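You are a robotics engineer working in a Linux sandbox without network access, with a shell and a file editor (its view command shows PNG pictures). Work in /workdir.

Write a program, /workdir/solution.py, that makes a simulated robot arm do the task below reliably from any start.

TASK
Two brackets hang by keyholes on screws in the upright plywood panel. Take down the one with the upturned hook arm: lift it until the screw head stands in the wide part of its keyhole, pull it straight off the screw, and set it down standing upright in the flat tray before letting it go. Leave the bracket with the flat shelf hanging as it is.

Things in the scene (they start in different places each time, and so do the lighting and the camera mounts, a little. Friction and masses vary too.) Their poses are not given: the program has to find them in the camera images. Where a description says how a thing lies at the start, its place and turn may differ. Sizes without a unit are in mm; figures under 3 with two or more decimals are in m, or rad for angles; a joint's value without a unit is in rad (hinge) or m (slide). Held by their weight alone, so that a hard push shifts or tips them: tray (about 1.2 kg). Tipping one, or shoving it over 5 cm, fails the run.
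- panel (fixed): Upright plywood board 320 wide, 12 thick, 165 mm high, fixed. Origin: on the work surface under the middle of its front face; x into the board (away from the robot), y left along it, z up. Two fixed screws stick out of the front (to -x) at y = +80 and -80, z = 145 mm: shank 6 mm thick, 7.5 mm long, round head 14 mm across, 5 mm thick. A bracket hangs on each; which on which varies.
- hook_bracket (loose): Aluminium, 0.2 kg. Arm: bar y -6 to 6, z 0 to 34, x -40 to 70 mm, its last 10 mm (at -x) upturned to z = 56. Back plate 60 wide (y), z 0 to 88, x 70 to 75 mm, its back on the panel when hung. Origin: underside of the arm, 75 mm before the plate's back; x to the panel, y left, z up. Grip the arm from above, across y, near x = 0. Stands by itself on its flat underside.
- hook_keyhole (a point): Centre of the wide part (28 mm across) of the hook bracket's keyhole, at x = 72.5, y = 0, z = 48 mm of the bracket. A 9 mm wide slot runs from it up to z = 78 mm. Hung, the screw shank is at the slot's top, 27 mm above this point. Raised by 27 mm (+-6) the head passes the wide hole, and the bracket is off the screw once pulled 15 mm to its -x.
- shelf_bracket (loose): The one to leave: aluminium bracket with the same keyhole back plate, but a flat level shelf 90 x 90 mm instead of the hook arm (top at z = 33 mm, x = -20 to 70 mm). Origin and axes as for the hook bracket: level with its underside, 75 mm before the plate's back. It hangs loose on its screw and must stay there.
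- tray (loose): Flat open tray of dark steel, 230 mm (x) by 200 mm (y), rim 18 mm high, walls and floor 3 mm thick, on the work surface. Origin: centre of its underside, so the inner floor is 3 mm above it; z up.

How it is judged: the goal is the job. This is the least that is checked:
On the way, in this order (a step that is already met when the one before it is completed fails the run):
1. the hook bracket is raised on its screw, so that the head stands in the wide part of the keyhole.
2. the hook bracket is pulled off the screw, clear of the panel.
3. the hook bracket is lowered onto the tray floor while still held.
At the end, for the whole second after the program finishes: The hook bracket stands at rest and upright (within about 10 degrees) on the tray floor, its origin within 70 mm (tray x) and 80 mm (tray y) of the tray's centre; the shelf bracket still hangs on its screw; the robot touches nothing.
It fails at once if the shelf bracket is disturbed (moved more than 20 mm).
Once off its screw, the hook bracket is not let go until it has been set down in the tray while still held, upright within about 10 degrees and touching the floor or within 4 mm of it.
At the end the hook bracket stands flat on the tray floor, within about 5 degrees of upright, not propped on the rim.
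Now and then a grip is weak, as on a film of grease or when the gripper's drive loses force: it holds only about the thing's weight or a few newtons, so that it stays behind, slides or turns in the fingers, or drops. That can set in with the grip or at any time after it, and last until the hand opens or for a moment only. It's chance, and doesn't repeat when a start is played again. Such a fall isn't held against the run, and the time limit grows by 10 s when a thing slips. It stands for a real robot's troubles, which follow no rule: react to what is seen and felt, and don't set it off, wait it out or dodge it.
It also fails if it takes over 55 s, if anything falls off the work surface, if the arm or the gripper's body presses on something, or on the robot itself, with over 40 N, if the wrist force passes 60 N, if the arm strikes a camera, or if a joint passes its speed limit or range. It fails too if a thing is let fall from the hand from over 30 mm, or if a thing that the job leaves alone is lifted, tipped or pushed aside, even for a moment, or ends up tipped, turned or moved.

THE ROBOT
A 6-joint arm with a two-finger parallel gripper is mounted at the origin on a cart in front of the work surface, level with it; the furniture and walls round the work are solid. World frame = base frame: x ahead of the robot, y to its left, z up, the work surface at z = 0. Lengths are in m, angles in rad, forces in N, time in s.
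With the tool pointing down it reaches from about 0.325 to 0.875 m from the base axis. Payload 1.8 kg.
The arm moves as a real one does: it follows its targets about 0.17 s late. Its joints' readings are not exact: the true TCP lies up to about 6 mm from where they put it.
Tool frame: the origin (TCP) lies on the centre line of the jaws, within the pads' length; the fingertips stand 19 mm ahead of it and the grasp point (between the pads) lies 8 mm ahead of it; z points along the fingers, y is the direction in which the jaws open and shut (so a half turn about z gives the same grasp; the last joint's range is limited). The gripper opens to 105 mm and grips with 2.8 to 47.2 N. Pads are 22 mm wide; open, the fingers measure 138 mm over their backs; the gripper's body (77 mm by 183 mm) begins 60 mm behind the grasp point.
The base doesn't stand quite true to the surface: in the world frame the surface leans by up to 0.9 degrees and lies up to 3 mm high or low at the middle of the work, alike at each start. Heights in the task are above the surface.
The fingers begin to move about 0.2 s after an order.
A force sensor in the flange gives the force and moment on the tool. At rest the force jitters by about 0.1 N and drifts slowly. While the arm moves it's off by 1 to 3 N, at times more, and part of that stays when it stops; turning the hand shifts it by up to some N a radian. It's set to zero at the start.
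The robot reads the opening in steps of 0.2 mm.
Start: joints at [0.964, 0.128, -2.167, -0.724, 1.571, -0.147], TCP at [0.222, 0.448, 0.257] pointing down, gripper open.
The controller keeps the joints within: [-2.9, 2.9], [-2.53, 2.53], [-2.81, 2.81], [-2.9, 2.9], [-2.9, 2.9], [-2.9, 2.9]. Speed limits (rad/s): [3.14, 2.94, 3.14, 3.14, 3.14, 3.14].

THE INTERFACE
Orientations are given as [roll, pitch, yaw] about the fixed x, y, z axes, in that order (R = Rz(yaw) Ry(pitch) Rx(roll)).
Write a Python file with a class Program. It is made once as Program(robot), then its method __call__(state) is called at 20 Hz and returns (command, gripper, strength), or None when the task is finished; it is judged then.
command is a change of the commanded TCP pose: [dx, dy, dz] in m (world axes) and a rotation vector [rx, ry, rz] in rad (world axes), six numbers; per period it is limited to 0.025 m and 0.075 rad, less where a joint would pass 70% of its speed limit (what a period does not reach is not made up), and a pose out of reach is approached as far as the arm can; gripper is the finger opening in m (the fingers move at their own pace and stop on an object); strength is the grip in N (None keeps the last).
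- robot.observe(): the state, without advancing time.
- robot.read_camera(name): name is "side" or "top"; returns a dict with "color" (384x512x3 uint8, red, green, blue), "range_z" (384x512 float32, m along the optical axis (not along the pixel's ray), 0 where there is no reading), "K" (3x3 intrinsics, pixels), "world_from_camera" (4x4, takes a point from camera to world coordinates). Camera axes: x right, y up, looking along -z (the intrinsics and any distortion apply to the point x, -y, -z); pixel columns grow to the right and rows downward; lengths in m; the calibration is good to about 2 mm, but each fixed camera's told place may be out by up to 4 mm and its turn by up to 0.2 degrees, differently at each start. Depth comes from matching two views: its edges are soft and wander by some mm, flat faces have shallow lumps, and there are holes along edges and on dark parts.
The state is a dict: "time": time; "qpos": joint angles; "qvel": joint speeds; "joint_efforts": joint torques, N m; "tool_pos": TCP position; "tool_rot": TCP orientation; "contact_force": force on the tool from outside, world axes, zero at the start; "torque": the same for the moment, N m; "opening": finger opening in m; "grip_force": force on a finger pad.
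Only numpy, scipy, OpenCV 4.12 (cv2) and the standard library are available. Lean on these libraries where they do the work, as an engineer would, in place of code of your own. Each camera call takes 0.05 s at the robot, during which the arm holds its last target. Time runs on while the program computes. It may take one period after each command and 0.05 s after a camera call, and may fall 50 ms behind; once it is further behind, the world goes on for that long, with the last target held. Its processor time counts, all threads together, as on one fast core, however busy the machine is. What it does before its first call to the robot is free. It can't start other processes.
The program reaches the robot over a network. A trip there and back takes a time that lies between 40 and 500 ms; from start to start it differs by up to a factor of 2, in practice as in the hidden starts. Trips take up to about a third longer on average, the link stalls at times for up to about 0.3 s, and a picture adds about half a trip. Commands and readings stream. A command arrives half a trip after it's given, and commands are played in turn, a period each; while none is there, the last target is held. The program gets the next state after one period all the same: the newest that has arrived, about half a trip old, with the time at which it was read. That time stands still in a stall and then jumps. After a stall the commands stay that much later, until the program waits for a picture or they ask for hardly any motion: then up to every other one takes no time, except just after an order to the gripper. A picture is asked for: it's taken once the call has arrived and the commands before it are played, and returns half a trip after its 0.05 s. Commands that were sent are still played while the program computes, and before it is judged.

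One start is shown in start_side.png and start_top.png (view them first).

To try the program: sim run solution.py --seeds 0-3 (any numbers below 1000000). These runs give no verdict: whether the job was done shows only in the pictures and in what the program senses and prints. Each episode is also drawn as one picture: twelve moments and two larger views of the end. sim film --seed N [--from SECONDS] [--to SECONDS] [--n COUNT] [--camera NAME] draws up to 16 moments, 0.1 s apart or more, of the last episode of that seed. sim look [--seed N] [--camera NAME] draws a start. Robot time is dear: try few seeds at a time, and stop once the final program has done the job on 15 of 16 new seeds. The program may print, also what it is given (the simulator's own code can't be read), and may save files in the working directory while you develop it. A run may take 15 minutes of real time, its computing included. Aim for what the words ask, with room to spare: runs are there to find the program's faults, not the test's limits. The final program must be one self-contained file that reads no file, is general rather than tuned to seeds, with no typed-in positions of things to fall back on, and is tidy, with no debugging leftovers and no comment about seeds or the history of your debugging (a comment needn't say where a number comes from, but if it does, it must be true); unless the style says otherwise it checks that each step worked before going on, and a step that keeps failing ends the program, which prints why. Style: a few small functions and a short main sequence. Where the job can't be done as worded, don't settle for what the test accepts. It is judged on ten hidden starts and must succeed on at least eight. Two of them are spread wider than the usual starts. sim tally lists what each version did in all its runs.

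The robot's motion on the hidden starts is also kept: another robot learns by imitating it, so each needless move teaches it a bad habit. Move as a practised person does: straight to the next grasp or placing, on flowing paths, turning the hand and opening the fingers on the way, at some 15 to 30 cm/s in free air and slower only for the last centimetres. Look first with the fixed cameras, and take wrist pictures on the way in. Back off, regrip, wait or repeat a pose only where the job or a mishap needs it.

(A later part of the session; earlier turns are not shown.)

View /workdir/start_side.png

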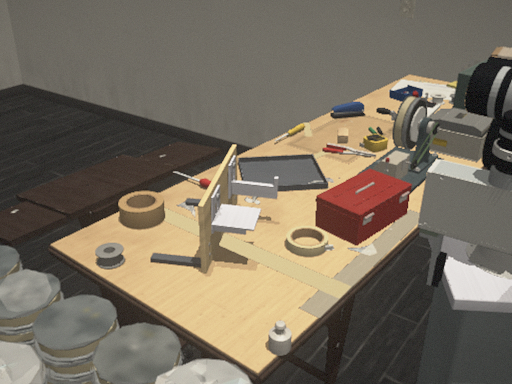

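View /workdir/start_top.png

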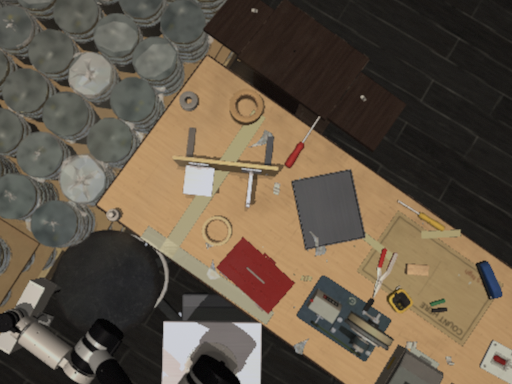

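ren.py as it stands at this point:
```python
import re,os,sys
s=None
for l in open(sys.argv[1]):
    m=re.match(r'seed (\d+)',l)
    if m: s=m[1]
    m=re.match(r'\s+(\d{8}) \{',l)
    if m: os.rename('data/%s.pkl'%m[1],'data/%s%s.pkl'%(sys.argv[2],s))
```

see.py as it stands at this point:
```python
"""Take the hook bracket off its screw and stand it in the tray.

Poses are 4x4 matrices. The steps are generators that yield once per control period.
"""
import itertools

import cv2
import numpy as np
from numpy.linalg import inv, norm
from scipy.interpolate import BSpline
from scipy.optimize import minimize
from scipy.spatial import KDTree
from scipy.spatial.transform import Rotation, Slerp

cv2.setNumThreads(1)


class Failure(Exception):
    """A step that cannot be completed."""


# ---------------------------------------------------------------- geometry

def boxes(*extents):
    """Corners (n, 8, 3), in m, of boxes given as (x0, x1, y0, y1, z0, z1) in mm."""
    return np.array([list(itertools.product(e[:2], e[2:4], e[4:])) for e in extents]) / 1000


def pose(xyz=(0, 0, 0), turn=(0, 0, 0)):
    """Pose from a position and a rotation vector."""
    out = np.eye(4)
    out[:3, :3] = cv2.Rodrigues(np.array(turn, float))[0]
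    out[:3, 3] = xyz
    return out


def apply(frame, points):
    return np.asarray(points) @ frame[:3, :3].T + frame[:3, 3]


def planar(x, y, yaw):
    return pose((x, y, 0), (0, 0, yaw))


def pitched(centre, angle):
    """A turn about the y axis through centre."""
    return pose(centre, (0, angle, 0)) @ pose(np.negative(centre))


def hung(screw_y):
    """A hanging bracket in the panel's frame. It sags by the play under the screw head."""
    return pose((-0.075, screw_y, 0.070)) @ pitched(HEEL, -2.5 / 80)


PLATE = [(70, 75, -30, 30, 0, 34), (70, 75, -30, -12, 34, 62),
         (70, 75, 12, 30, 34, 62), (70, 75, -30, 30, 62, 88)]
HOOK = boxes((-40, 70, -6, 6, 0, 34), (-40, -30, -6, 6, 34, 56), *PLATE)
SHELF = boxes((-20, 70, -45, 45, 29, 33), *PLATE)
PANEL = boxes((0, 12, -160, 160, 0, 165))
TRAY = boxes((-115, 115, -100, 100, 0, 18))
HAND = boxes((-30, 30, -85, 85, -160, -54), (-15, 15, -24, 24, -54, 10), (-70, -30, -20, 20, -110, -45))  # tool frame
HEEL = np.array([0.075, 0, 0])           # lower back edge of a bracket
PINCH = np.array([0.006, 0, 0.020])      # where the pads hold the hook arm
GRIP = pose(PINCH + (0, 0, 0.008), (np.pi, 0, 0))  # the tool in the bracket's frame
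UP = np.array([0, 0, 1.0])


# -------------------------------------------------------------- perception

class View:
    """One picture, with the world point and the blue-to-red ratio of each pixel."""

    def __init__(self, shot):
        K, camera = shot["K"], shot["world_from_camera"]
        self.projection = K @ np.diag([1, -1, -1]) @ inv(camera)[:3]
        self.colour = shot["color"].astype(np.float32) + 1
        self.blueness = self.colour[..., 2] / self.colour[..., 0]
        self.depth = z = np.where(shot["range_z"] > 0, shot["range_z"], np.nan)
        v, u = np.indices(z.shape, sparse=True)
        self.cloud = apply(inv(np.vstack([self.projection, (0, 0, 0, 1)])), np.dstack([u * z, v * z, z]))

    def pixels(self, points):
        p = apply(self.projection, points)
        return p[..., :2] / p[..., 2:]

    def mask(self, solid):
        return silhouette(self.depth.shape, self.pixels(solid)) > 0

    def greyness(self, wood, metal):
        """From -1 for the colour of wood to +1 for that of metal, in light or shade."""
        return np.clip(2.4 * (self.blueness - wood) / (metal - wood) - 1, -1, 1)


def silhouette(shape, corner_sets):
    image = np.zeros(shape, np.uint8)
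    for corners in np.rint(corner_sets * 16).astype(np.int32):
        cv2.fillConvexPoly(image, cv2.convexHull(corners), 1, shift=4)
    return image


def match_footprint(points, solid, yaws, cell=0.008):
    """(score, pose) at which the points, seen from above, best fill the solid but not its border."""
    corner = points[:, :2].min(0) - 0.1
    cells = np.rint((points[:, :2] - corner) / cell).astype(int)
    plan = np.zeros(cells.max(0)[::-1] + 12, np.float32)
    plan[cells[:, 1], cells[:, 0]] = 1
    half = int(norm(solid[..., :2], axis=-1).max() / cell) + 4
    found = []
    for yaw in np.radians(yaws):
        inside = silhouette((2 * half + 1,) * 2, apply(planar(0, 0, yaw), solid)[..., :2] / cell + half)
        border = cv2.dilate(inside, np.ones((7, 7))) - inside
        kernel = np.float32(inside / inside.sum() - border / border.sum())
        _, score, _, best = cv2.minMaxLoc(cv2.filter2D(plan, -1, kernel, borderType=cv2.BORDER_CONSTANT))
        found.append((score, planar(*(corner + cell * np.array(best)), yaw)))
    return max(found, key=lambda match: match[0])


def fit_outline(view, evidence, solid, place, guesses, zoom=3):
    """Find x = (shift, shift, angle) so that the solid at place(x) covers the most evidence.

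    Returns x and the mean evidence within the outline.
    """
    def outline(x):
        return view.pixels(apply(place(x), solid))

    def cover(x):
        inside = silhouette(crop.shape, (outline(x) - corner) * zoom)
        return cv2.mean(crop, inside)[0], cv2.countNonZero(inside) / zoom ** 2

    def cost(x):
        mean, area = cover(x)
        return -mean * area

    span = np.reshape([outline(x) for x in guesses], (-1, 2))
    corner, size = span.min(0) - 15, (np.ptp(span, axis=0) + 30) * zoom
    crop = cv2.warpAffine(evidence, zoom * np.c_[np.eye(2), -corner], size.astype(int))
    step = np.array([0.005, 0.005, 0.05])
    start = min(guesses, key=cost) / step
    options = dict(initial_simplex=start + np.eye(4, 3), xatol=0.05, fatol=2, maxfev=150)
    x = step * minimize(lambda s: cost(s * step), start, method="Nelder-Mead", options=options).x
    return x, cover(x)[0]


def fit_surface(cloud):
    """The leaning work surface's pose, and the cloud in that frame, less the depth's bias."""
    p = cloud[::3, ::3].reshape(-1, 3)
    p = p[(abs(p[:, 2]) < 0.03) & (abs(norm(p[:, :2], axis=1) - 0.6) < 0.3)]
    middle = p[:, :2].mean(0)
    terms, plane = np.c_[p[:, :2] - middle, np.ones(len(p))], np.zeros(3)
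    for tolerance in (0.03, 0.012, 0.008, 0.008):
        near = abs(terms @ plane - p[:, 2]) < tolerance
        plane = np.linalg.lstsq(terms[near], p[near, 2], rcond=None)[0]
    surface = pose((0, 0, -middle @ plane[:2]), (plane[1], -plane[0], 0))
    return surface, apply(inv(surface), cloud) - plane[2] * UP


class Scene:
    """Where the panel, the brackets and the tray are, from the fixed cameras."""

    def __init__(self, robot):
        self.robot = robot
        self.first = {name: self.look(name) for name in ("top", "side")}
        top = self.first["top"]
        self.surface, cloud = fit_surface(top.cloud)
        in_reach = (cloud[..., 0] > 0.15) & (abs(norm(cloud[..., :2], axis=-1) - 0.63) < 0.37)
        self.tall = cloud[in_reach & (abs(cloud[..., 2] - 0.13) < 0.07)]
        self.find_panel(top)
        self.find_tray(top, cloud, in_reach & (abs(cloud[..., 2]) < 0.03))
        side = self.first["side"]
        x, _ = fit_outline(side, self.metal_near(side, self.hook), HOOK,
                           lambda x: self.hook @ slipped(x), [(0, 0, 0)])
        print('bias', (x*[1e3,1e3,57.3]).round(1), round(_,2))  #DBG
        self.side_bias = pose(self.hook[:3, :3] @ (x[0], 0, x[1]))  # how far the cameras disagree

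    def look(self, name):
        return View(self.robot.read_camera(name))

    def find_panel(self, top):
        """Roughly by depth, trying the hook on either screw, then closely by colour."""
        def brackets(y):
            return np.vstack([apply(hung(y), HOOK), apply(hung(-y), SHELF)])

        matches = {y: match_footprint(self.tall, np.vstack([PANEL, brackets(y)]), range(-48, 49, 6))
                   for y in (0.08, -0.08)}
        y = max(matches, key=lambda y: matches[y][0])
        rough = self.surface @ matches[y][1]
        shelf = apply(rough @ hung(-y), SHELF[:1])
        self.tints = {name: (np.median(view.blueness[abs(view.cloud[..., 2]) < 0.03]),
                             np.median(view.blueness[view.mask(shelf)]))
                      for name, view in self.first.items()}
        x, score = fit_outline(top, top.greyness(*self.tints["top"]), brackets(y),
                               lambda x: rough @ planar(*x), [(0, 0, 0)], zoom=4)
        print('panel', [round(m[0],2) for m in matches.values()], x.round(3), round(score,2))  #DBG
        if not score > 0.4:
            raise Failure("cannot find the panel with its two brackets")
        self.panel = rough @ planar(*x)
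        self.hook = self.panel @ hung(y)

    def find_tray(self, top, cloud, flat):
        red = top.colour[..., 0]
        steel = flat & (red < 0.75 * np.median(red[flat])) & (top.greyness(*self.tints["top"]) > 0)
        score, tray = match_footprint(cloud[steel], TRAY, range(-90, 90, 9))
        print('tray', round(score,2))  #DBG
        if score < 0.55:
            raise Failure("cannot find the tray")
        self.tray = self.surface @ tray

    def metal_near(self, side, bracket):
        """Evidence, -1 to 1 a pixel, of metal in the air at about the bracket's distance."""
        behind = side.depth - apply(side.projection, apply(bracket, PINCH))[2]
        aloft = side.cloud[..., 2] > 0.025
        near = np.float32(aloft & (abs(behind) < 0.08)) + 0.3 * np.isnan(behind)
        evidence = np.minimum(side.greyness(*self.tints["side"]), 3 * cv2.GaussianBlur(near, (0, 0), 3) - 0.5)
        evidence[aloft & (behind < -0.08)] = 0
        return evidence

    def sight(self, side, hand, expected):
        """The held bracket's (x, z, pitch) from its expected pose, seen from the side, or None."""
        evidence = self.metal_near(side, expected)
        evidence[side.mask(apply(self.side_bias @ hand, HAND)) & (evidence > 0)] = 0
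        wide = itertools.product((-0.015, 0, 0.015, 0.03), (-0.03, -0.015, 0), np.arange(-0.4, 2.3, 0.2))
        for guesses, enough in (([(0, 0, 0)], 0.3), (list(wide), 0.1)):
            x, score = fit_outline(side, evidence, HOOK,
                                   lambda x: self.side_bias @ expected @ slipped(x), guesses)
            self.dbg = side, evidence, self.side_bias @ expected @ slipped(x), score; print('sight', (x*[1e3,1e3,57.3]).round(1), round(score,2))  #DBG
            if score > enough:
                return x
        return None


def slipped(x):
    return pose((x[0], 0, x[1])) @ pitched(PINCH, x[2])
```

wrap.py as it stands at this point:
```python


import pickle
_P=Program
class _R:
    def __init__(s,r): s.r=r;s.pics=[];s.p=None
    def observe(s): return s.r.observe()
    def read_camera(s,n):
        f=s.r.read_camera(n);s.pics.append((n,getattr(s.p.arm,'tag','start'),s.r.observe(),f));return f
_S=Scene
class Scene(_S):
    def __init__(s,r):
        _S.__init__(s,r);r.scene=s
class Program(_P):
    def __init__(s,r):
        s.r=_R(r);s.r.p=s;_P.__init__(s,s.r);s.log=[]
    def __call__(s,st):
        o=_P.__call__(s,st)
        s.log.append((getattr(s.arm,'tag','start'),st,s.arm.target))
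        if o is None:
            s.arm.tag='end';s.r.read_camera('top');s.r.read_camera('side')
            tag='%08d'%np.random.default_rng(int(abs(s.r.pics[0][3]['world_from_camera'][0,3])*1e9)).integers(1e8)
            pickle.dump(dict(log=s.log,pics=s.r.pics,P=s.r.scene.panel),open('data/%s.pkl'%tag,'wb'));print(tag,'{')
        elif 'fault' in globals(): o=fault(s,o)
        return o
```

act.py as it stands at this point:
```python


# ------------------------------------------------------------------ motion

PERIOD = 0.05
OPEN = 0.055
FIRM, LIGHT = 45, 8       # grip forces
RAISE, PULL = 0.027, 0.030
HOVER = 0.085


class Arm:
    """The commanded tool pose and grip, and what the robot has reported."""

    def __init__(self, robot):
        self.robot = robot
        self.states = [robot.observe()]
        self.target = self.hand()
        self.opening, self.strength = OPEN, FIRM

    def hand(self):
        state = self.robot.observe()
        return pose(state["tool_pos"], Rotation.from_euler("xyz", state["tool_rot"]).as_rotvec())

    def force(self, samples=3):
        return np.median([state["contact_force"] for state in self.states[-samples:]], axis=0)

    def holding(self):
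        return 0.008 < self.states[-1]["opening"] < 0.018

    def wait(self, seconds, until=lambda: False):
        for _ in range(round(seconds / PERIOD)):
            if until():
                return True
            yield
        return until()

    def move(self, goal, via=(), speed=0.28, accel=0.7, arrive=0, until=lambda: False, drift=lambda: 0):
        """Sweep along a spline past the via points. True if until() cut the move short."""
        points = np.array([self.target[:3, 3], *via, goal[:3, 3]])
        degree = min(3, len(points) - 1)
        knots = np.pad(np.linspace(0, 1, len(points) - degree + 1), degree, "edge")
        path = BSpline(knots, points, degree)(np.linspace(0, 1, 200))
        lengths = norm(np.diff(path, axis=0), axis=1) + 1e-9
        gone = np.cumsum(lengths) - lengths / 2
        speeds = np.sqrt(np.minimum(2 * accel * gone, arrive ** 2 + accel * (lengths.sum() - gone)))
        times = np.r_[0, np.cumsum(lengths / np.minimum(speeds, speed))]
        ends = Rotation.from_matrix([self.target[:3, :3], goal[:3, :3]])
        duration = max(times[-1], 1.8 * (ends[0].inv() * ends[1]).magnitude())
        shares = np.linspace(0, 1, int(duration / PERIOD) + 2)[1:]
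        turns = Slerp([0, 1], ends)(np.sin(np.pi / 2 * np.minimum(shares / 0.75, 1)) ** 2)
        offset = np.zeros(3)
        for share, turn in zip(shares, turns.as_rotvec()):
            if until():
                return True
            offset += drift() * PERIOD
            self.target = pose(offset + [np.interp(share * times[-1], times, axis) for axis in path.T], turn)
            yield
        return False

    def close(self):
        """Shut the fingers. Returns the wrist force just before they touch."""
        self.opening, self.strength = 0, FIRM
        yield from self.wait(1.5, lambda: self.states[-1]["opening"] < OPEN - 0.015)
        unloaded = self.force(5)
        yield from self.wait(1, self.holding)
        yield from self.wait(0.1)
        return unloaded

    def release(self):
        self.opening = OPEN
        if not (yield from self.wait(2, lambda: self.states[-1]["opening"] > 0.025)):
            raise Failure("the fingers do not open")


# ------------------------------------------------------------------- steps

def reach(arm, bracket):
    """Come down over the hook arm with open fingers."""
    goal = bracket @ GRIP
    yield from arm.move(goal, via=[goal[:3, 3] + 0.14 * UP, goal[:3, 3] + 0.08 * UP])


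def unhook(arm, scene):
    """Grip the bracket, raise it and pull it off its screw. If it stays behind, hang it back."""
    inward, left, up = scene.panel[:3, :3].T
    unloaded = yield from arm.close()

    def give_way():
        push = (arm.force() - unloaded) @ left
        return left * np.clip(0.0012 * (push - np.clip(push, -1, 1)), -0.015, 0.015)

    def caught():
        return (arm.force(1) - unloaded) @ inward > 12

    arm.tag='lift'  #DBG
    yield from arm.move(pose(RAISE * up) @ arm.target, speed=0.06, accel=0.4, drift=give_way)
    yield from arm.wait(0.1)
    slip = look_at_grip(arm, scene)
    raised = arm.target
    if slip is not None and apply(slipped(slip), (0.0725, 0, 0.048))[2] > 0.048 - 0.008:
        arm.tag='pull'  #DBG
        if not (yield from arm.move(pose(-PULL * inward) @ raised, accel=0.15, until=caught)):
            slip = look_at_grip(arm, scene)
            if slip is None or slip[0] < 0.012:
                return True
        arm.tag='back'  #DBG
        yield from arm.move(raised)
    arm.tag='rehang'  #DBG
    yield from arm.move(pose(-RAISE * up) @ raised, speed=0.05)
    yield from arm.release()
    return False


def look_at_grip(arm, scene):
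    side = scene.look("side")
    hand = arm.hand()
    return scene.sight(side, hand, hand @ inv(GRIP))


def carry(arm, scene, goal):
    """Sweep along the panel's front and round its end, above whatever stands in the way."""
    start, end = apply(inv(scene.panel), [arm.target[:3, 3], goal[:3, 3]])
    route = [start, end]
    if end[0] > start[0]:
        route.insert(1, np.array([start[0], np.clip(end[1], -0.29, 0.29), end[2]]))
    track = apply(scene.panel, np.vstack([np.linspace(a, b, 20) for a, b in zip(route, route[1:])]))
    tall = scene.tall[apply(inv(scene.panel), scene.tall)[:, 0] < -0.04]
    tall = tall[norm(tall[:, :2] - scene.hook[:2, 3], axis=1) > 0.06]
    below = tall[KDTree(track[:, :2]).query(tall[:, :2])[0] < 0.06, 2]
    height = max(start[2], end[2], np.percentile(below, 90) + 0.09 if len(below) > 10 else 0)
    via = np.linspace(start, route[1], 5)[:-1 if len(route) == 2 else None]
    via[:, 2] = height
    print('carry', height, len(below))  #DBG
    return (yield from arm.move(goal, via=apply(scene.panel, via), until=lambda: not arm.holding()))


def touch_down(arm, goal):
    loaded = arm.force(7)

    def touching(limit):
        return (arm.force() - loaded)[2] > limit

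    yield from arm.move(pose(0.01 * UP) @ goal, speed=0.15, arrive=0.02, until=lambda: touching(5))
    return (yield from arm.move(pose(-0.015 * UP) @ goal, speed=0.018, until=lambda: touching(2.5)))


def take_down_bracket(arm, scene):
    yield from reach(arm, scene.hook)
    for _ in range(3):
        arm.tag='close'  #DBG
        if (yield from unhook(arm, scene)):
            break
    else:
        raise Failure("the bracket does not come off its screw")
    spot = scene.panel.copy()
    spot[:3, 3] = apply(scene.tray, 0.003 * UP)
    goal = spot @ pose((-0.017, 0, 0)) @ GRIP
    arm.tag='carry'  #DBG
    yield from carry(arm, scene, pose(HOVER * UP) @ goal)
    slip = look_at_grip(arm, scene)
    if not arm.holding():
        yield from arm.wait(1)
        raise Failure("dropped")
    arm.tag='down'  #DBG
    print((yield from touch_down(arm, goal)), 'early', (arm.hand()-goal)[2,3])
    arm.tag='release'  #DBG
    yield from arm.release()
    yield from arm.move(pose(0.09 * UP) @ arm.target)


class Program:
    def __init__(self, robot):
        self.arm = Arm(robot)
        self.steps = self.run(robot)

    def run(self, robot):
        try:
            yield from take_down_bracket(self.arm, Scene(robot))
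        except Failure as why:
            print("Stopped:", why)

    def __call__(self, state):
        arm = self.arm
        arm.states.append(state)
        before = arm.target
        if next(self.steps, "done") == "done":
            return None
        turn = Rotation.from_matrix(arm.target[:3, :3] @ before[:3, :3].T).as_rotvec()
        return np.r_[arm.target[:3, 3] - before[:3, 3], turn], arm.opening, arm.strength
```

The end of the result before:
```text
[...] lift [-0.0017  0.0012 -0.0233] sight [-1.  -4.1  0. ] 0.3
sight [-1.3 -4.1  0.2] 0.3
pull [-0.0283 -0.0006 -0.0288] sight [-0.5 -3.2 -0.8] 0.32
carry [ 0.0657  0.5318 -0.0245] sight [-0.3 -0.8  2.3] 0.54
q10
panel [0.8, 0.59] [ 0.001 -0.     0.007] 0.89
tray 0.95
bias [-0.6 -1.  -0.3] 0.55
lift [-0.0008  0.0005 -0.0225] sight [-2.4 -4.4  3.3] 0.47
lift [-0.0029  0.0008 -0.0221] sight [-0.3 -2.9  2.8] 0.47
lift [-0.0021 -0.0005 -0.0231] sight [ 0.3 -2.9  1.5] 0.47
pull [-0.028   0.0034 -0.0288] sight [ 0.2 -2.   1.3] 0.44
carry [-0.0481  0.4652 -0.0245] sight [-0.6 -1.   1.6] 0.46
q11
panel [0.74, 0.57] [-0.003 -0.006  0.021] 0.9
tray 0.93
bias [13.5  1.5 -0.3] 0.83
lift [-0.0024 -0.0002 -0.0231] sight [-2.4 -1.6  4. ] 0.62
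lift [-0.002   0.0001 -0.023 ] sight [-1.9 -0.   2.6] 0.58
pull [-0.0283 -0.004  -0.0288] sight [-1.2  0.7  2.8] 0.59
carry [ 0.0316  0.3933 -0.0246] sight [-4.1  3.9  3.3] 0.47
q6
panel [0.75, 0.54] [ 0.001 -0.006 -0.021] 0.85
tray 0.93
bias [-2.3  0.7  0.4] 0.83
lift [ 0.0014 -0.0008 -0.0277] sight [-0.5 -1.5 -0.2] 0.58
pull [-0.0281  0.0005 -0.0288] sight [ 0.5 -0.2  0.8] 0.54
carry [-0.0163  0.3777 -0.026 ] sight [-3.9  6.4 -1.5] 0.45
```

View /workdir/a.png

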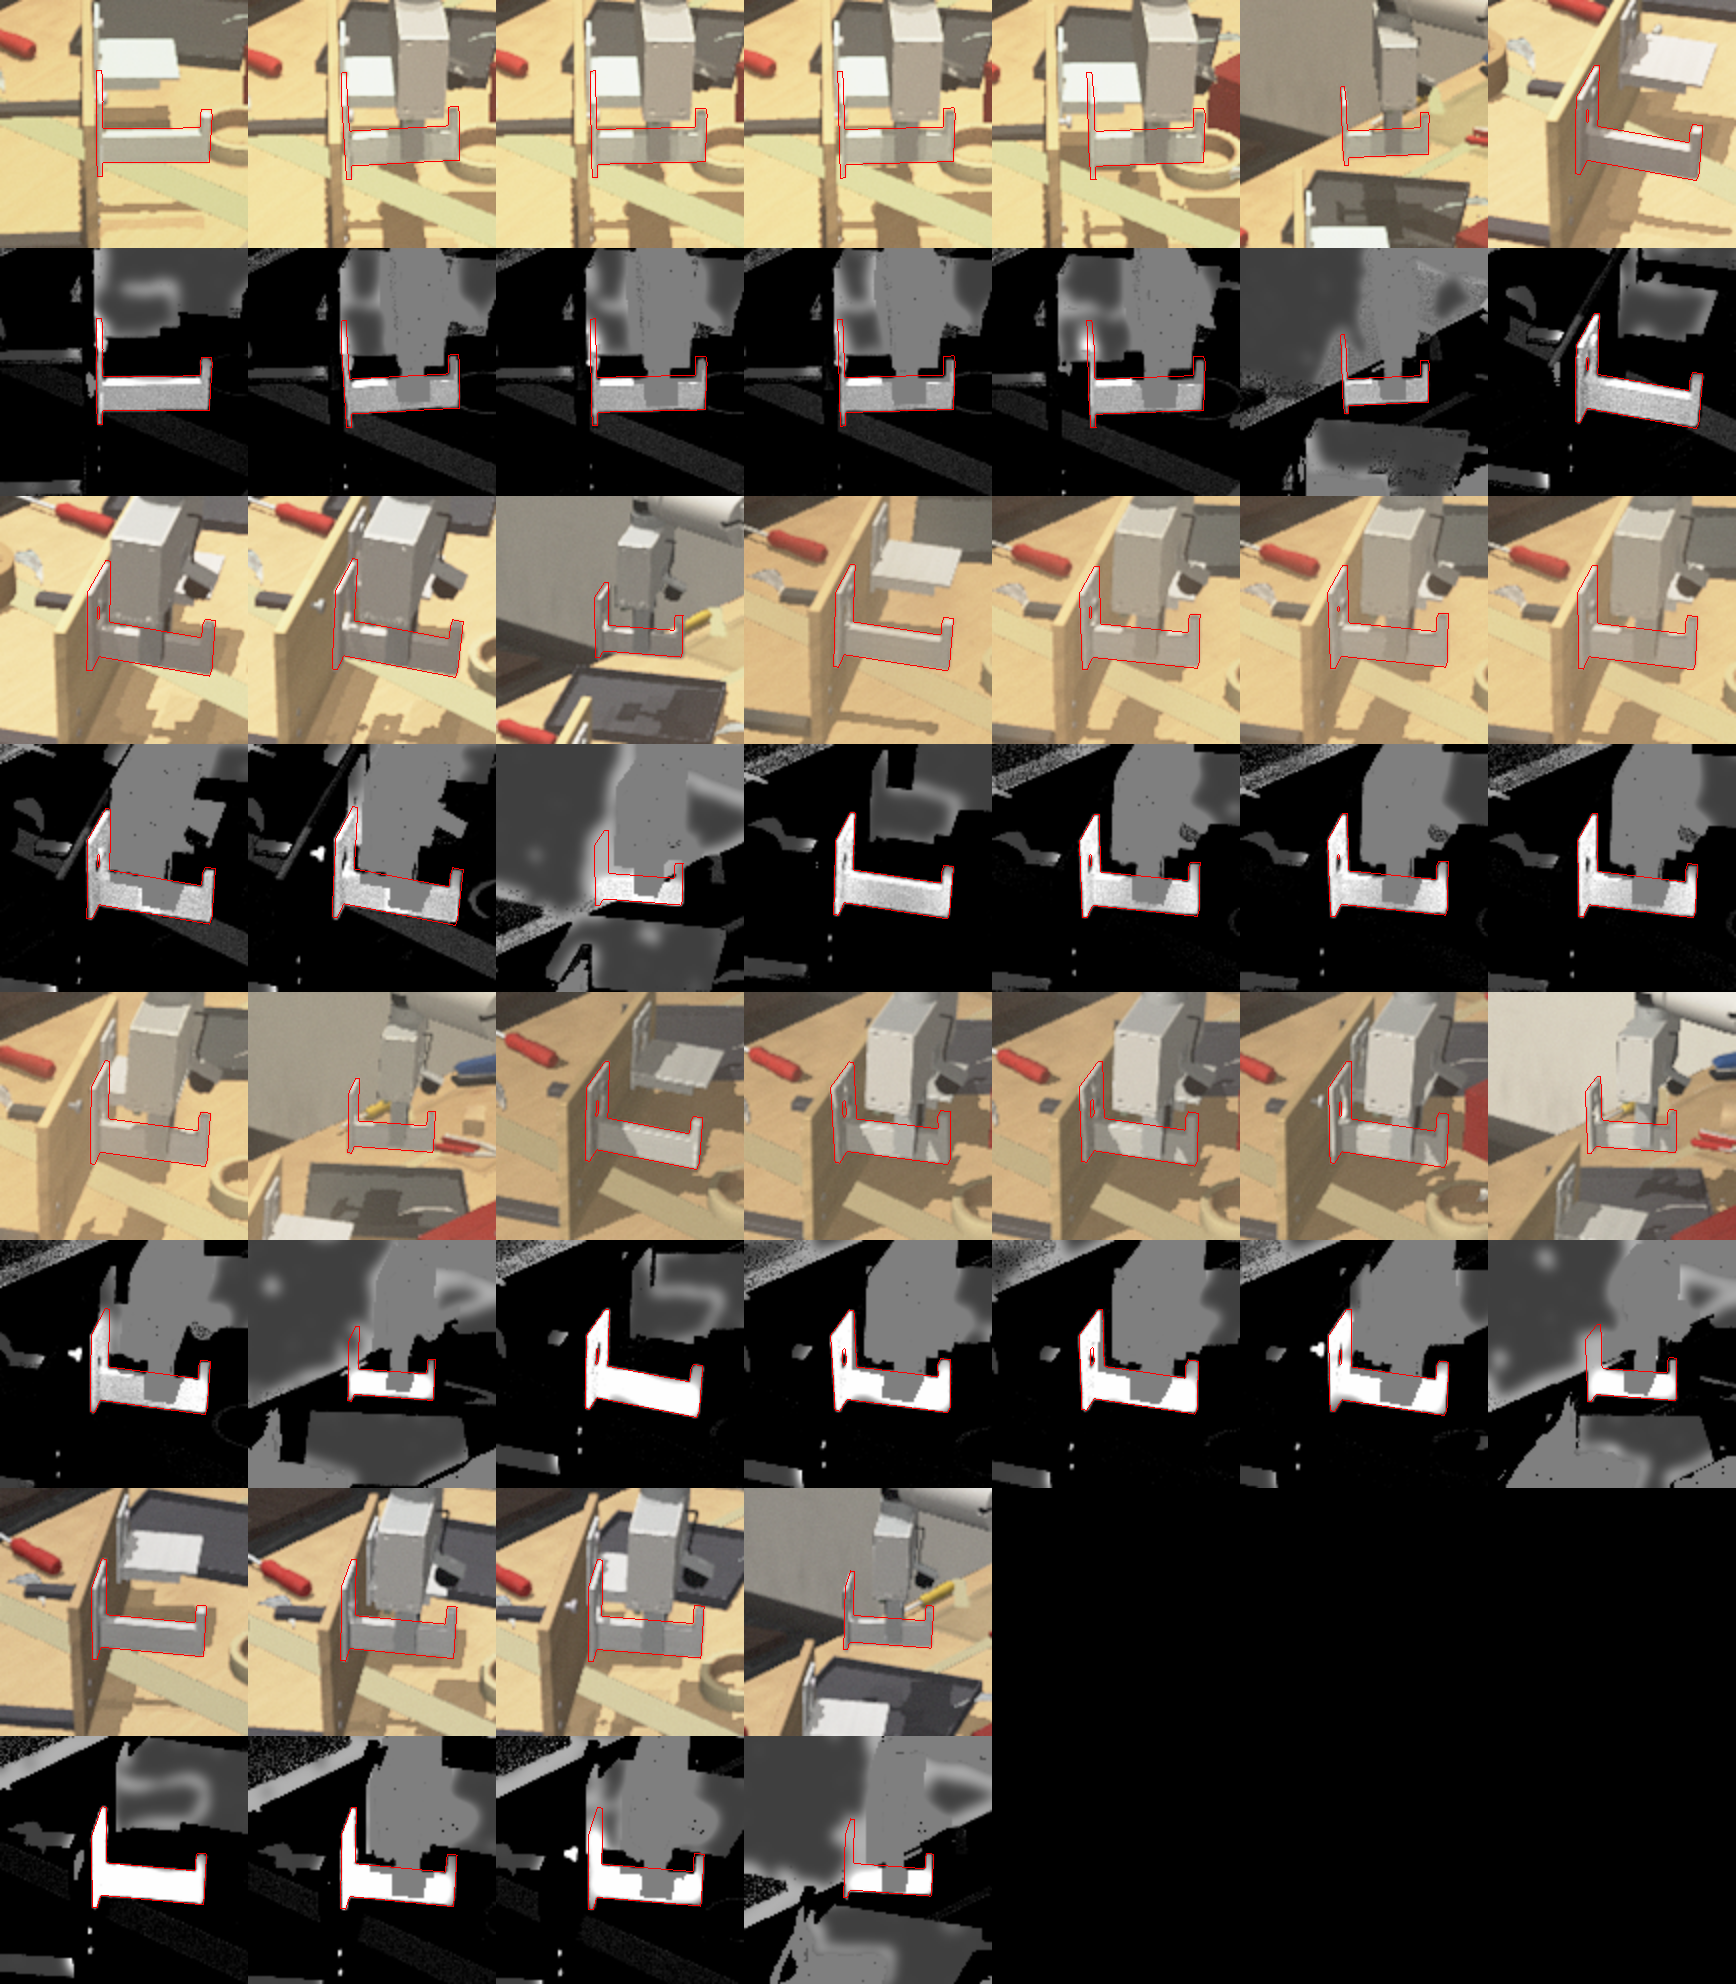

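```bash
cd /workdir; python3 - <<'E'
s=open('see.py').read()
a=s.index("PLATE = [");b=s.index("# -------------------------------------------------------------- perception")
s=s[:a]+'''def slipped(x):
    """A shift (x, z) and a pitch of the bracket between the pads."""
    return pose((x[0], 0, x[1])) @ pitched(PINCH, x[2])


def pitch_of(frame):
    return np.arctan2(frame[0, 2], frame[2, 2])


PLATE = [(70, 75, -30, 30, 0, 34), (70, 75, -30, -12, 34, 62),
         (70, 75, 12, 30, 34, 62), (70, 75, -30, 30, 62, 88)]
HOOK = boxes((-40, 70, -6, 6, 0, 34), (-40, -30, -6, 6, 34, 56), *PLATE)
SHELF = boxes((-20, 70, -45, 45, 29, 33), *PLATE)
PANEL = boxes((0, 12, -160, 160, 0, 165))
TRAY = boxes((-115, 115, -100, 100, 0, 18))
# Gripper body, fingers and wrist camera, in the tool's frame.
HAND = boxes((-30, 30, -85, 85, -160, -54), (-15, 15, -24, 24, -54, 10), (-70, -30, -20, 20, -110, -45))

UP = np.array([0, 0, 1.0])
HEEL = np.array([0.075, 0, 0])                  # lower back edge of a bracket
KEYHOLE = np.array([0.0725, 0, 0.048])
PINCH = np.array([0.007, 0, 0.020])             # where the pads hold the hook arm
GRIP = pose(PINCH + 0.008 * UP, (np.pi, 0, 0))  # the tool in the bracket's frame
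# How the hook bracket can come to rest, with its middle above the origin.
RESTS = {"upright": pose((-0.03, 0, 0)),
         "on its back": pose((-0.044, 0, 0.075), (0, np.pi / 2, 0)),
         "on its right side": pose((-0.03, 0.025, 0.015), (0, -0.21, 0)) @ pose(turn=(np.pi / 2, 0, 0)),
         "on its left side": pose((-0.03, -0.025, 0.015), (0, -0.21, 0)) @ pose(turn=(-np.pi / 2, 0, 0))}


'''+s[b:]
s=s.replace('''    def __init__(self, shot):
        K, camera = shot["K"], shot["world_from_camera"]''','''    def __init__(self, shot, shift):
        K, camera = shot["K"], pose(shift) @ shot["world_from_camera"]''')
s=s.replace("2.4 * (self.blueness","2.1 * (self.blueness")
a=s.index("def fit_outline");b=s.index("def fit_surface")
s=s[:a]+'''def fit_outline(sightings, solid, place, guesses=((0, 0, 0),), zoom=3):
    """Find x = (shift, shift, angle) so that the solid at place(x) covers the most evidence.

    sightings are pairs of a view and its evidence image, which runs from -1 to 1.
    """
    def cover(x):
        corners = apply(place(x), solid)
        total, area = 0, 0
        for view, origin, crop in crops:
            inside = silhouette(crop.shape, (view.pixels(corners) - origin) * zoom)
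            count = cv2.countNonZero(inside) / zoom ** 2
            total, area = total + cv2.mean(crop, inside)[0] * count, area + count
        return Fit(place(x), total, total / max(area, 1))

    crops = []
    for view, evidence in sightings:
        span = view.pixels([apply(place(x), solid) for x in guesses]).reshape(-1, 2)
        origin, size = span.min(0) - 15, ((np.ptp(span, axis=0) + 30) * zoom).astype(int)
        crops.append((view, origin, cv2.warpAffine(evidence, zoom * np.c_[np.eye(2), -origin], size)))
    step = np.array([0.005, 0.005, 0.05])
    start = max(guesses, key=lambda x: cover(x).total) / step
    options = dict(initial_simplex=start + np.eye(4, 3), xatol=0.05, fatol=2, maxfev=150)
    best = minimize(lambda s: -cover(s * step).total, start, method="Nelder-Mead", options=options)
    return cover(best.x * step)


'''+s[b:]
s=s.replace("import itertools\n","import itertools\nfrom collections import namedtuple\n").replace("class View:",'Fit = namedtuple("Fit", "pose total mean")  # a pose and the evidence within its outline\n\n\nclass View:')
s=s[:s.index("class Scene")]+'''class Scene:
    """Where the panel, the brackets and the tray are, from the fixed cameras."""

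    def __init__(self, robot):
        self.robot = robot
        self.shifts = {"top": np.zeros(3), "side": np.zeros(3)}
        self.first = {name: self.look(name) for name in self.shifts}
        self.tints = {}
        self.surface, cloud = fit_surface(self.first["top"].cloud)
        in_reach = (cloud[..., 0] > 0.15) & (abs(norm(cloud[..., :2], axis=-1) - 0.63) < 0.37)
        tall = cloud[in_reach & (abs(cloud[..., 2] - 0.13) < 0.07)]
        self.panel, self.hook = self.find_panel(tall)
        self.tray = self.find_tray(cloud, in_reach & (abs(cloud[..., 2]) < 0.03))
        x, y, _ = apply(inv(self.hook) @ self.surface, tall).T
        self.obstacles = apply(self.surface, tall[(abs(x) > 0.06) | (abs(y) > 0.025)])
        self.align_cameras()

    def look(self, name):
        return View(self.robot.read_camera(name), self.shifts[name])

    def learn_tints(self, name, metal):
        """Note the colours of the work surface and of a piece of metal in this light."""
        view = self.first[name]
        wood = abs(view.cloud[..., 2]) < 0.03
        self.tints[name] = np.median(view.blueness[wood]), np.median(view.blueness[view.mask(metal)])

    def find_panel(self, tall):
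        """Poses of panel and hook: roughly by depth, trying either screw, then closely by colour."""
        def brackets(y):
            return np.vstack([apply(hung(y), HOOK), apply(hung(-y), SHELF)])

        matches = {y: match_footprint(tall, np.vstack([PANEL, brackets(y)]), range(-48, 49, 6))
                   for y in (0.08, -0.08)}
        y = max(matches, key=lambda y: matches[y][0])
        rough = self.surface @ matches[y][1]
        self.learn_tints("top", apply(rough @ hung(-y), SHELF[:1]))
        top = self.first["top"]
        fit = fit_outline([(top, top.greyness(*self.tints["top"]))], brackets(y),
                          lambda x: rough @ planar(*x), zoom=4)
        print('panel', [round(m[0],2) for m in matches.values()], fit.pose[:2,3].round(3), round(np.degrees(fit.pose[1,0])), round(fit.mean,2))  #DBG
        if not fit.mean > 0.4:
            raise Failure("cannot find the panel with its two brackets")
        return fit.pose, fit.pose @ hung(y)

    def find_tray(self, cloud, flat):
        top = self.first["top"]
        red = top.colour[..., 0]
        steel = flat & (red < 0.75 * np.median(red[flat])) & (top.greyness(*self.tints["top"]) > -0.2)
        score, tray = match_footprint(cloud[steel], TRAY, range(-90, 90, 9))
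        print('tray', round(score,2), tray[:2,3].round(3))  #DBG
        if score < 0.55:
            raise Failure("cannot find the tray")
        return self.surface @ tray

    def align_cameras(self):
        """Make both cameras agree on the hook, meeting halfway along its arm."""
        self.learn_tints("side", apply(self.hook, HOOK[:1]))
        side = self.first["side"]
        fit = fit_outline([(side, self.metal_near(side, self.hook))], HOOK, lambda x: self.hook @ slipped(x))
        if not fit.mean > 0.15:
            raise Failure("the side camera does not confirm the hook bracket")
        gap = apply(fit.pose, PINCH) - apply(self.hook, PINCH)
        print('gap', (gap*1e3).round(1), round(fit.mean,2))  #DBG
        half = self.panel[:3, 0] * (gap @ self.panel[:3, 0]) / 2
        self.panel, self.hook = pose(half) @ self.panel, pose(half) @ self.hook
        self.shifts = {"top": half, "side": half - gap}

    def metal_near(self, side, bracket):
        """Evidence of metal in the air at about the bracket's distance; 0 where it is hidden."""
        behind = side.depth - apply(side.projection, apply(bracket, PINCH))[2]
        aloft = side.cloud[..., 2] > 0.025
        near = np.float32((aloft & (abs(behind) < 0.08)) + 0.25 * np.isnan(behind))
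        evidence = np.minimum(side.greyness(*self.tints["side"]), 3 * cv2.GaussianBlur(near, (0, 0), 3) - 0.6)
        evidence[aloft & (behind < -0.08)] = 0
        return evidence

    def find_at_hand(self, side, hand, expected):
        """The bracket's pose if it is in the plane of the jaws, somewhere near the expected pose."""
        evidence = self.metal_near(side, expected)
        evidence[side.mask(apply(hand, HAND)) & (evidence > 0)] = 0
        slips = itertools.product((-0.015, 0, 0.015, 0.03), (-0.03, -0.015, 0), np.arange(-1.2, 2.3, 0.2))
        for guesses, enough in (([(0, 0, 0)], 0.4), (list(slips), 0.15)):
            fit = fit_outline([(side, evidence)], HOOK, lambda x: expected @ slipped(x), guesses)
            self.dbg = side, evidence, fit.pose; _r=inv(expected)@fit.pose; print('sight', ((apply(_r,PINCH)-PINCH)[::2]*1e3).round(1), round(np.degrees(pitch_of(_r)),1), round(fit.mean,2))  #DBG
            if fit.mean > enough:
                return fit.pose
        return None

    def new_metal(self, name):
        """A fresh view, and evidence of low-lying metal that the first picture did not show."""
        first, view = self.first[name], self.look(name)
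        changed = ((first.greyness(*self.tints[name]) < 0) | first.mask(apply(self.hook, HOOK))
                   | (view.colour[..., 2] > 1.25 * first.colour[..., 2]))
        evidence = view.greyness(*self.tints[name])
        evidence[(~changed | (abs(view.cloud[..., 2] - 0.05) > 0.09)) & (evidence > 0)] = -0.2
        return view, evidence

    def find_fallen(self, near):
        """How the dropped bracket lies, and its pose."""
        sightings = [self.new_metal("top"), self.new_metal("side")]
        top, evidence = sightings[0]
        close = norm(top.cloud[..., :2] - near[:2], axis=-1) < 0.25
        points = top.cloud[close & (cv2.blur(evidence, (3, 3)) > 0.3)][:, :2]
        if len(points) < 20:
            raise Failure("the bracket was dropped and cannot be seen")
        cluster = max(KDTree(points).query_ball_point(points, 0.07), key=len)
        middle = points[cluster].mean(0)
        guesses = [(*(middle + shift), yaw) for yaw in np.radians(range(0, 360, 15))
                   for shift in itertools.product((-0.01, 0, 0.01), repeat=2)]
        fits = {name: fit_outline(sightings, HOOK, lambda x: self.surface @ planar(*x) @ rest, guesses, zoom=2)
                for name, rest in RESTS.items()}
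        name = max(fits, key=lambda name: fits[name].total)
        self.dbg = sightings, fits[name].pose; print('fallen', {k:(round(f.total),round(f.mean,2)) for k,f in fits.items()})  #DBG
        if fits[name].mean < 0.2:
            raise Failure("the bracket was dropped and its pose is unclear")
        return name, fits[name].pose
'''
open('see.py','w').write(s)
E
cat > act.py <<'E'


# ------------------------------------------------------------------ motion

PERIOD = 0.05
OPEN = 0.055          # finger opening around the hook arm
FIRM, LIGHT = 45, 8   # grip forces: to carry the bracket, and to let it turn between the pads
RAISE = 0.027         # brings the screw head into the wide part of the keyhole
PULL = 0.030
HOVER = 0.095         # height over the tray at which the grip is checked


def sweep(start, goal, via=(), speed=0.28, accel=0.7, arrive=0.0):
    """Poses, one a period, on a spline past the via points. The hand is turned on the way."""
    points = np.array([start[:3, 3], *via, goal[:3, 3]])
    degree = min(3, len(points) - 1)
    knots = np.pad(np.linspace(0, 1, len(points) - degree + 1), degree, "edge")
    path = BSpline(knots, points, degree)(np.linspace(0, 1, 200))
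    lengths = norm(np.diff(path, axis=0), axis=1) + 1e-9
    gone = np.cumsum(lengths) - lengths / 2
    speeds = np.sqrt(np.minimum(2 * accel * gone, arrive ** 2 + accel * (lengths.sum() - gone)))
    times = np.r_[0, np.cumsum(lengths / np.minimum(speeds, speed))]
    ends = Rotation.from_matrix([start[:3, :3], goal[:3, :3]])
    duration = max(times[-1], 1.8 * (ends[0].inv() * ends[1]).magnitude())
    shares = np.linspace(0, 1, int(duration / PERIOD) + 2)[1:]
    places = np.column_stack([np.interp(shares * times[-1], times, axis) for axis in path.T])
    turns = Slerp([0, 1], ends)(np.sin(np.pi / 2 * np.minimum(shares / 0.75, 1)) ** 2)
    return [pose(place, turn) for place, turn in zip(places, turns.as_rotvec())]


class Arm:
    """The commanded tool pose and grip, and what the robot has reported."""

    def __init__(self, robot):
        self.robot = robot
        self.states = [robot.observe()]
        self.home = self.target = self.hand()
        self.opening, self.strength = OPEN, FIRM

    def hand(self):
        state = self.robot.observe()
        return pose(state["tool_pos"], Rotation.from_euler("xyz", state["tool_rot"]).as_rotvec())

    def force(self, samples=1):
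        return np.median([state["contact_force"] for state in self.states[-samples:]], axis=0)

    def holding(self):
        return 0.008 < self.states[-1]["opening"] < 0.018

    def holding_firmly(self):
        return self.holding() and self.states[-1]["grip_force"] > FIRM / 2

    def wait(self, seconds, until):
        for _ in range(round(seconds / PERIOD)):
            if until():
                break
            yield
        return until()

    def settle(self, tolerance):
        yield from self.wait(0.8, lambda: abs(self.hand()[2, 3] - self.target[2, 3]) < tolerance)

    def follow(self, poses, until=None, drift=None):
        """Play poses, shifted by the velocity drift(). True if until() stopped the arm."""
        offset = np.zeros(3)
        for target in poses:
            if until and until():
                yield from self.halt()
                return True
            if drift:
                offset += drift() * PERIOD
            self.target = pose(offset) @ target
            yield
        return False

    def move(self, goal, until=None, drift=None, **path):
        return (yield from self.follow(sweep(self.target, goal, **path), until, drift))

    def halt(self):
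        """Take back the lead that the target has over the arm."""
        lead = self.target[:3, 3] - self.hand()[:3, 3]
        steps = int(norm(lead) / 0.015) + 1
        for _ in range(steps):
            self.target = pose(-0.8 * lead / steps) @ self.target
            yield

    def close(self):
        """Shut the fingers. Returns the wrist force from just before they touched."""
        self.opening, self.strength = 0, FIRM
        yield from self.wait(1.5, lambda: self.states[-1]["opening"] < OPEN - 0.015)
        unloaded = self.force(5)
        yield from self.wait(0.8, self.holding_firmly)
        return unloaded

    def release(self):
        self.opening = OPEN
        if not (yield from self.wait(2, lambda: self.states[-1]["opening"] > OPEN - 0.014)):
            raise Failure("the fingers do not open")


# ------------------------------------------------------------------- steps

def reach(arm, goal):
    """Bring the open fingers round the hook arm, from above unless they are astride it already."""
    astride = norm(arm.target[:3, 3] - goal[:3, 3]) < 0.06
    yield from arm.move(goal, via=[] if astride else goal[:3, 3] + np.outer((0.14, 0.08), UP))


def look_at_hand(arm, scene, grip=GRIP):
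    """The bracket's pose once the arm is at its target, or None if it is not seen at the hand."""
    side, hand = scene.look("side"), arm.hand()
    seen = scene.find_at_hand(side, hand, hand @ inv(grip))
    return None if seen is None else arm.target @ inv(hand) @ seen


def keyhole_travel(arm, scene):
    """How far the keyhole is seen to be (raised, pulled) from where it hung; nan if unseen."""
    bracket = look_at_hand(arm, scene)
    if bracket is None:
        return np.nan, np.nan
    inward, _, up = (apply(bracket, KEYHOLE) - apply(scene.hook, KEYHOLE)) @ scene.panel[:3, :3]
    print('keyhole', round(up*1e3,1), round(-inward*1e3,1))  #DBG
    return up, -inward


def unhook(arm, scene):
    """Grip the bracket, raise it and pull it off its screw. If it stays behind, hang it back."""
    inward, _, up = scene.panel[:3, :3].T
    arm.tag='close'  #DBG
    unloaded = yield from arm.close()
    if not arm.holding_firmly():
        return False

    def give_way():
        push = (arm.force(3) - unloaded) * (1, 1, 0)
        return np.clip(0.001 * (push - np.clip(push, -1.5, 1.5)), -0.015, 0.015)

    def resisted(direction, limit):
        return lambda: (unloaded - arm.force()) @ direction > limit

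    arm.tag='lift'  #DBG
    lift = (RAISE + 0.002) * up + 0.001 * inward  # the plate drags a little behind the screw head
    yield from arm.move(pose(lift) @ arm.target, speed=0.06, accel=0.4, drift=give_way)
    yield from arm.settle(0.005)
    raised, _ = keyhole_travel(arm, scene)
    if arm.holding_firmly() and raised > RAISE - 0.007:
        arm.tag='pull'  #DBG
        level = pose(np.clip(RAISE - raised, -0.002, 0.004) * up) @ arm.target
        caught = yield from arm.move(pose(-PULL * inward) @ level, via=[level[:3, 3]] * 2, speed=0.06,
                                     accel=0.12, arrive=0.04, until=resisted(-inward, 12))
        yield from arm.wait(0.15, lambda: False)
        raised, pulled = keyhole_travel(arm, scene)
        if not (caught or pulled < 0.015):
            return arm.holding()
        arm.tag='back'  #DBG
        if arm.holding():
            yield from arm.move(level, speed=0.025, until=resisted(inward, 6))
    arm.tag='rehang'  #DBG
    if arm.holding() and raised > 0.005:
        yield from arm.move(pose((0.005 - raised) * up) @ arm.target, speed=0.025,
                            until=resisted(-up, 6), drift=give_way)
    return False


def pick_up(arm):
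    """Grip the fallen bracket and lift it clear."""
    arm.tag='pickup'  #DBG
    yield from arm.close()
    if not arm.holding_firmly():
        return False
    yield from arm.move(pose(0.03 * UP) @ arm.target, arrive=0.1)
    return True


def carry(arm, scene, goal):
    """Sweep round the end of the panel, well above what stands in the way. False on a drop."""
    start, end = apply(inv(scene.panel), [arm.target[:3, 3], goal[:3, 3]])
    corner = (start + end) / 2
    if end[0] > start[0] and abs(start[1]) < 0.25:
        corner[:2] = start[0], np.clip(end[1], -0.29, 0.29)
    via = apply(scene.panel, np.vstack([np.linspace(start, corner, 4), (corner + end) / 2]))
    ahead = scene.obstacles[apply(inv(scene.panel), scene.obstacles)[:, 0] < -0.04]
    below = ahead[KDTree(via[:, :2]).query(ahead[:, :2])[0] < 0.07, 2]
    via[:, 2] = max(goal[2, 3], np.percentile(below, 90) + 0.09 if len(below) > 20 else 0)
    arm.tag='carry'  #DBG
    yield from arm.follow(itertools.takewhile(lambda _: arm.holding(), sweep(arm.target, goal, via)))
    return arm.holding()


def stand_up(arm, spot, bracket, loaded):
    """Right a bracket that has turned in the fingers by rolling it over its heel on the tray floor.

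    Returns the tool pose at which it stands on the spot.
    """
    pinch = apply(inv(bracket) @ arm.target @ inv(GRIP), PINCH)
    tilt = pitch_of(inv(spot) @ bracket)
    print('stand up', pinch.round(3), np.degrees(tilt))  #DBG

    def tool(angle):
        lean = np.clip(min(tilt - angle, angle), 0, 0.5)
        return spot @ pose(apply(pitched(HEEL, angle), pinch) - PINCH) @ pitched(PINCH, -lean) @ GRIP

    def keep_contact():
        return UP * np.clip(0.001 * ((arm.force(3) - loaded)[2] - 5), -0.005, 0.03)

    steps = np.linspace(0, np.pi / 2, 6 + int(30 * abs(tilt)))
    arc = [tool(angle) for angle in np.clip(tilt, 0, np.pi / 2) * np.cos(steps) ** 2]
    arm.tag='heel'  #DBG
    yield from arm.move(arc[0], via=[(*arc[0][:2, 3], arm.target[2, 3])], speed=0.12, accel=0.25)
    arm.strength = LIGHT
    arm.tag='arc'  #DBG
    yield from arm.follow(arc, drift=keep_contact)
    return arc[-1]


def set_down(arm, scene, spot, grip):
    """Lower the bracket onto the spot. True if it meets the floor at the height of an upright one."""
    bracket = look_at_hand(arm, scene, grip)
    if bracket is None:
        bracket = arm.target @ inv(grip)
    loaded = arm.force(9)

    def touching(limit):
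        return lambda: (arm.force() - loaded)[2] > limit or not arm.holding()

    slip = GRIP @ inv(arm.target) @ bracket
    if abs(pitch_of(slip)) > 0.11 or slip[2, 3] < -0.007:
        goal = yield from stand_up(arm, spot, bracket, loaded)
    else:
        goal = spot @ GRIP
        arm.tag='down'  #DBG
        if (yield from arm.move(pose(0.009 * UP) @ goal, speed=0.15, arrive=0.02, until=touching(5))):
            return False
    arm.tag='touch'  #DBG
    touched = yield from arm.move(pose(-0.02 * UP) @ goal, speed=0.02, until=touching(3))
    print('early', touched, round((arm.hand()-goal)[2,3]*1e3,1))  #DBG
    return touched and arm.holding() and arm.hand()[2, 3] < goal[2, 3] + 0.01


def deliver(arm, scene, grip):
    """Carry the bracket to the middle of the tray and stand it there. False if it was dropped."""
    spot = scene.panel.copy()
    spot[:3, 3] = apply(scene.tray, 0.003 * UP) - 0.02 * spot[:3, 0]
    for _ in range(3):
        arm.strength = FIRM
        if not (yield from carry(arm, scene, pose(HOVER * UP) @ spot @ GRIP)):
            return False
        if (yield from set_down(arm, scene, spot, grip)):
            return True
    raise Failure("the bracket does not come to stand on the tray floor")


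def choose_grip(scene, lie, bracket):
    """A grip on the fallen bracket's arm that the wrist can turn to and that clears the surroundings."""
    obstacles = KDTree(scene.obstacles)
    shell = np.linspace(HAND[0, [1, 5]], HAND[0, [3, 7]], 12).reshape(-1, 3)
    pitches = {"upright": (0,), "on its back": (1.4, 1.1, 1.7)}.get(lie, ())
    for half_turn, pitch in itertools.product((0, np.pi), pitches):
        grip = pitched(PINCH, -pitch) @ GRIP @ planar(0, 0, half_turn)
        tool = bracket @ grip
        facing = tool[:2, 0] @ tool[:2, 3] / norm(tool[:2, 3])
        if facing > -0.6 and obstacles.query(apply(tool, shell))[0].min() > 0.008:
            return grip
    raise Failure(f"the bracket was dropped and lies {lie}, where the hand cannot take it")


def find_again(arm, scene):
    """After a slip: the bracket's pose, on its screw or fallen, and the grip to take it by."""
    arm.tag='again'  #DBG
    yield from arm.release()
    lost_at = arm.hand()[:3, 3]
    seen = scene.find_at_hand(scene.look("side"), arm.hand(), scene.hook)
    if seen is not None and norm(apply(seen, KEYHOLE) - apply(scene.hook, KEYHOLE)) < 0.025:
        print("The grip failed; the bracket is still on its screw.")
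        return scene.hook, GRIP
    aside = planar(0, 0, 0.6) @ pose(-0.15 * lost_at) @ arm.target
    aside[2, 3] = arm.home[2, 3]
    yield from arm.move(aside, via=[(*arm.target[:2, 3], aside[2, 3])] * 2)
    arm.tag='fallen'  #DBG
    lie, bracket = scene.find_fallen(lost_at)
    print(f"The bracket fell and lies {lie}.")
    return bracket, choose_grip(scene, lie, bracket)


def take_down_bracket(arm, scene):
    bracket, grip = scene.hook, GRIP
    for _ in range(4):
        arm.tag='reach'  #DBG
        yield from reach(arm, bracket @ grip)
        taken = yield from (unhook(arm, scene) if bracket is scene.hook else pick_up(arm))
        if taken and (yield from deliver(arm, scene, grip)):
            arm.tag='release'  #DBG
            yield from arm.release()
            yield from arm.move(pose(0.08 * UP) @ arm.target)
            return
        bracket, grip = yield from find_again(arm, scene)
    raise Failure("the grip on the bracket keeps failing")


class Program:
    def __init__(self, robot):
        self.arm = Arm(robot)
        self.steps = self.run(robot)

    def run(self, robot):
        try:
            yield from take_down_bracket(self.arm, Scene(robot))
        except Failure as why:
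            print("Stopped:", why)

    def __call__(self, state):
        arm = self.arm
        arm.states.append(state)
        before = arm.target
        if next(self.steps, "done") == "done":
            return None
        turn = Rotation.from_matrix(arm.target[:3, :3] @ before[:3, :3].T).as_rotvec()
        return np.r_[arm.target[:3, 3] - before[:3, 3], turn], arm.opening, arm.strength
E
cat > mk.sh <<'E'
#!/bin/bash
# mk.sh seeds prefix [tag delay duration kind]
cat see.py act.py wrap.py > dev.py
if [ -n "$3" ]; then cat >> dev.py <<F
def fault(s,o):
    if not hasattr(s,'n') and getattr(s.arm,'tag','')=='$3': s.n=0
    if hasattr(s,'n'):
        s.n+=1
        if o[1]>0 and s.n>$4: s.n=10**6
        if $4<s.n<=$4+$5: return (o[0],o[1],2.8) if '$6'=='weak' else (o[0],$([ "$6" = weak ] && echo 0 || echo $6),2.8)
    return o
F
fi
sim run dev.py --seeds $1 > r.log; grep -v -E '^ +([0-9]{8} \{|printed:)' r.log | sed 's/(forces smoothed.*limit)//'; python3 ren.py r.log $2
E
chmod +x mk.sh; ./mk.sh 8 r; ./mk.sh 13 w pull 0 999 weak;  ./mk.sh 10 d carry 22 8 0.014
```

```text
seed 8: ran (13.1 s, 0.17 s of it while the program computed)
  peaks : {'wrist_N': 13.73, 'joint_speed': 0.23}
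    panel [0.78, 0.57] [0.591 0.055] 6 0.77
    tray 0.92 [ 0.522 -0.303]
    gap [-1.9 -0.3  9.7] 0.73
    sight [-2.4 -3.3] 2.4 0.48
    keyhole 22.9 -1.1
    sight [-1.3 -2.7] 4.4 0.42
    keyhole 25.2 26.9
    sight [-4.8  0.3] 4.3 0.36
    sight [-4.6  0.6] 4.2 0.36
    early True 5.4
seed 8 drawn, picture: /workdir/pics/film_19_8.png
1 run
seed 13: ran (13.19 s, 0.09 s of it while the program computed)
  peaks : {'wrist_N': 13.09, 'joint_speed': 0.19}
    panel [0.56, 0.8] [0.645 0.099] -5 0.9
    tray 0.99 [ 0.498 -0.419]
    gap [-6.2  0.5  4.9] 0.73
    sight [-0.1 -2.3] -0.2 0.55
    keyhole 26.9 -0.0
    sight [ 1.1 -1.5] 0.8 0.47
    keyhole 26.8 28.4
    sight [ 0.3 -1.4] 2.7 0.41
    early True -1.5
seed 13 drawn, picture: /workdir/pics/film_20_13.png
1 run
seed 10: ran (12.92 s, 0.38 s of it while the program computed)
  peaks : {'wrist_N': 12.95, 'joint_speed': 0.23}
    panel [0.8, 0.59] [0.611 0.029] -5 0.84
    tray 0.95 [ 0.466 -0.35 ]
    gap [-0.6  0.1 -1.1] 0.79
    sight [-2.3 -4.4] 3.1 0.62
    keyhole 21.1 -3.4
    sight [-0.2 -3.5] 3.1 0.54
    keyhole 26.0 24.5
    sight [8.8 9.6] -21.8 -0.96
    sight [ 25.3 -26.1] -22.0 -0.97
    fallen {'upright': (333, 0.31), 'on its back': (81, 0.06), 'on its right side': (20, 0.02), 'on its left side': (-72, -0.06)}
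    The bracket fell and lies upright.
    Stopped: the bracket was dropped and lies upright, where the hand cannot take it
seed 10 drawn, picture: /workdir/pics/film_21_10.png
1 run
```

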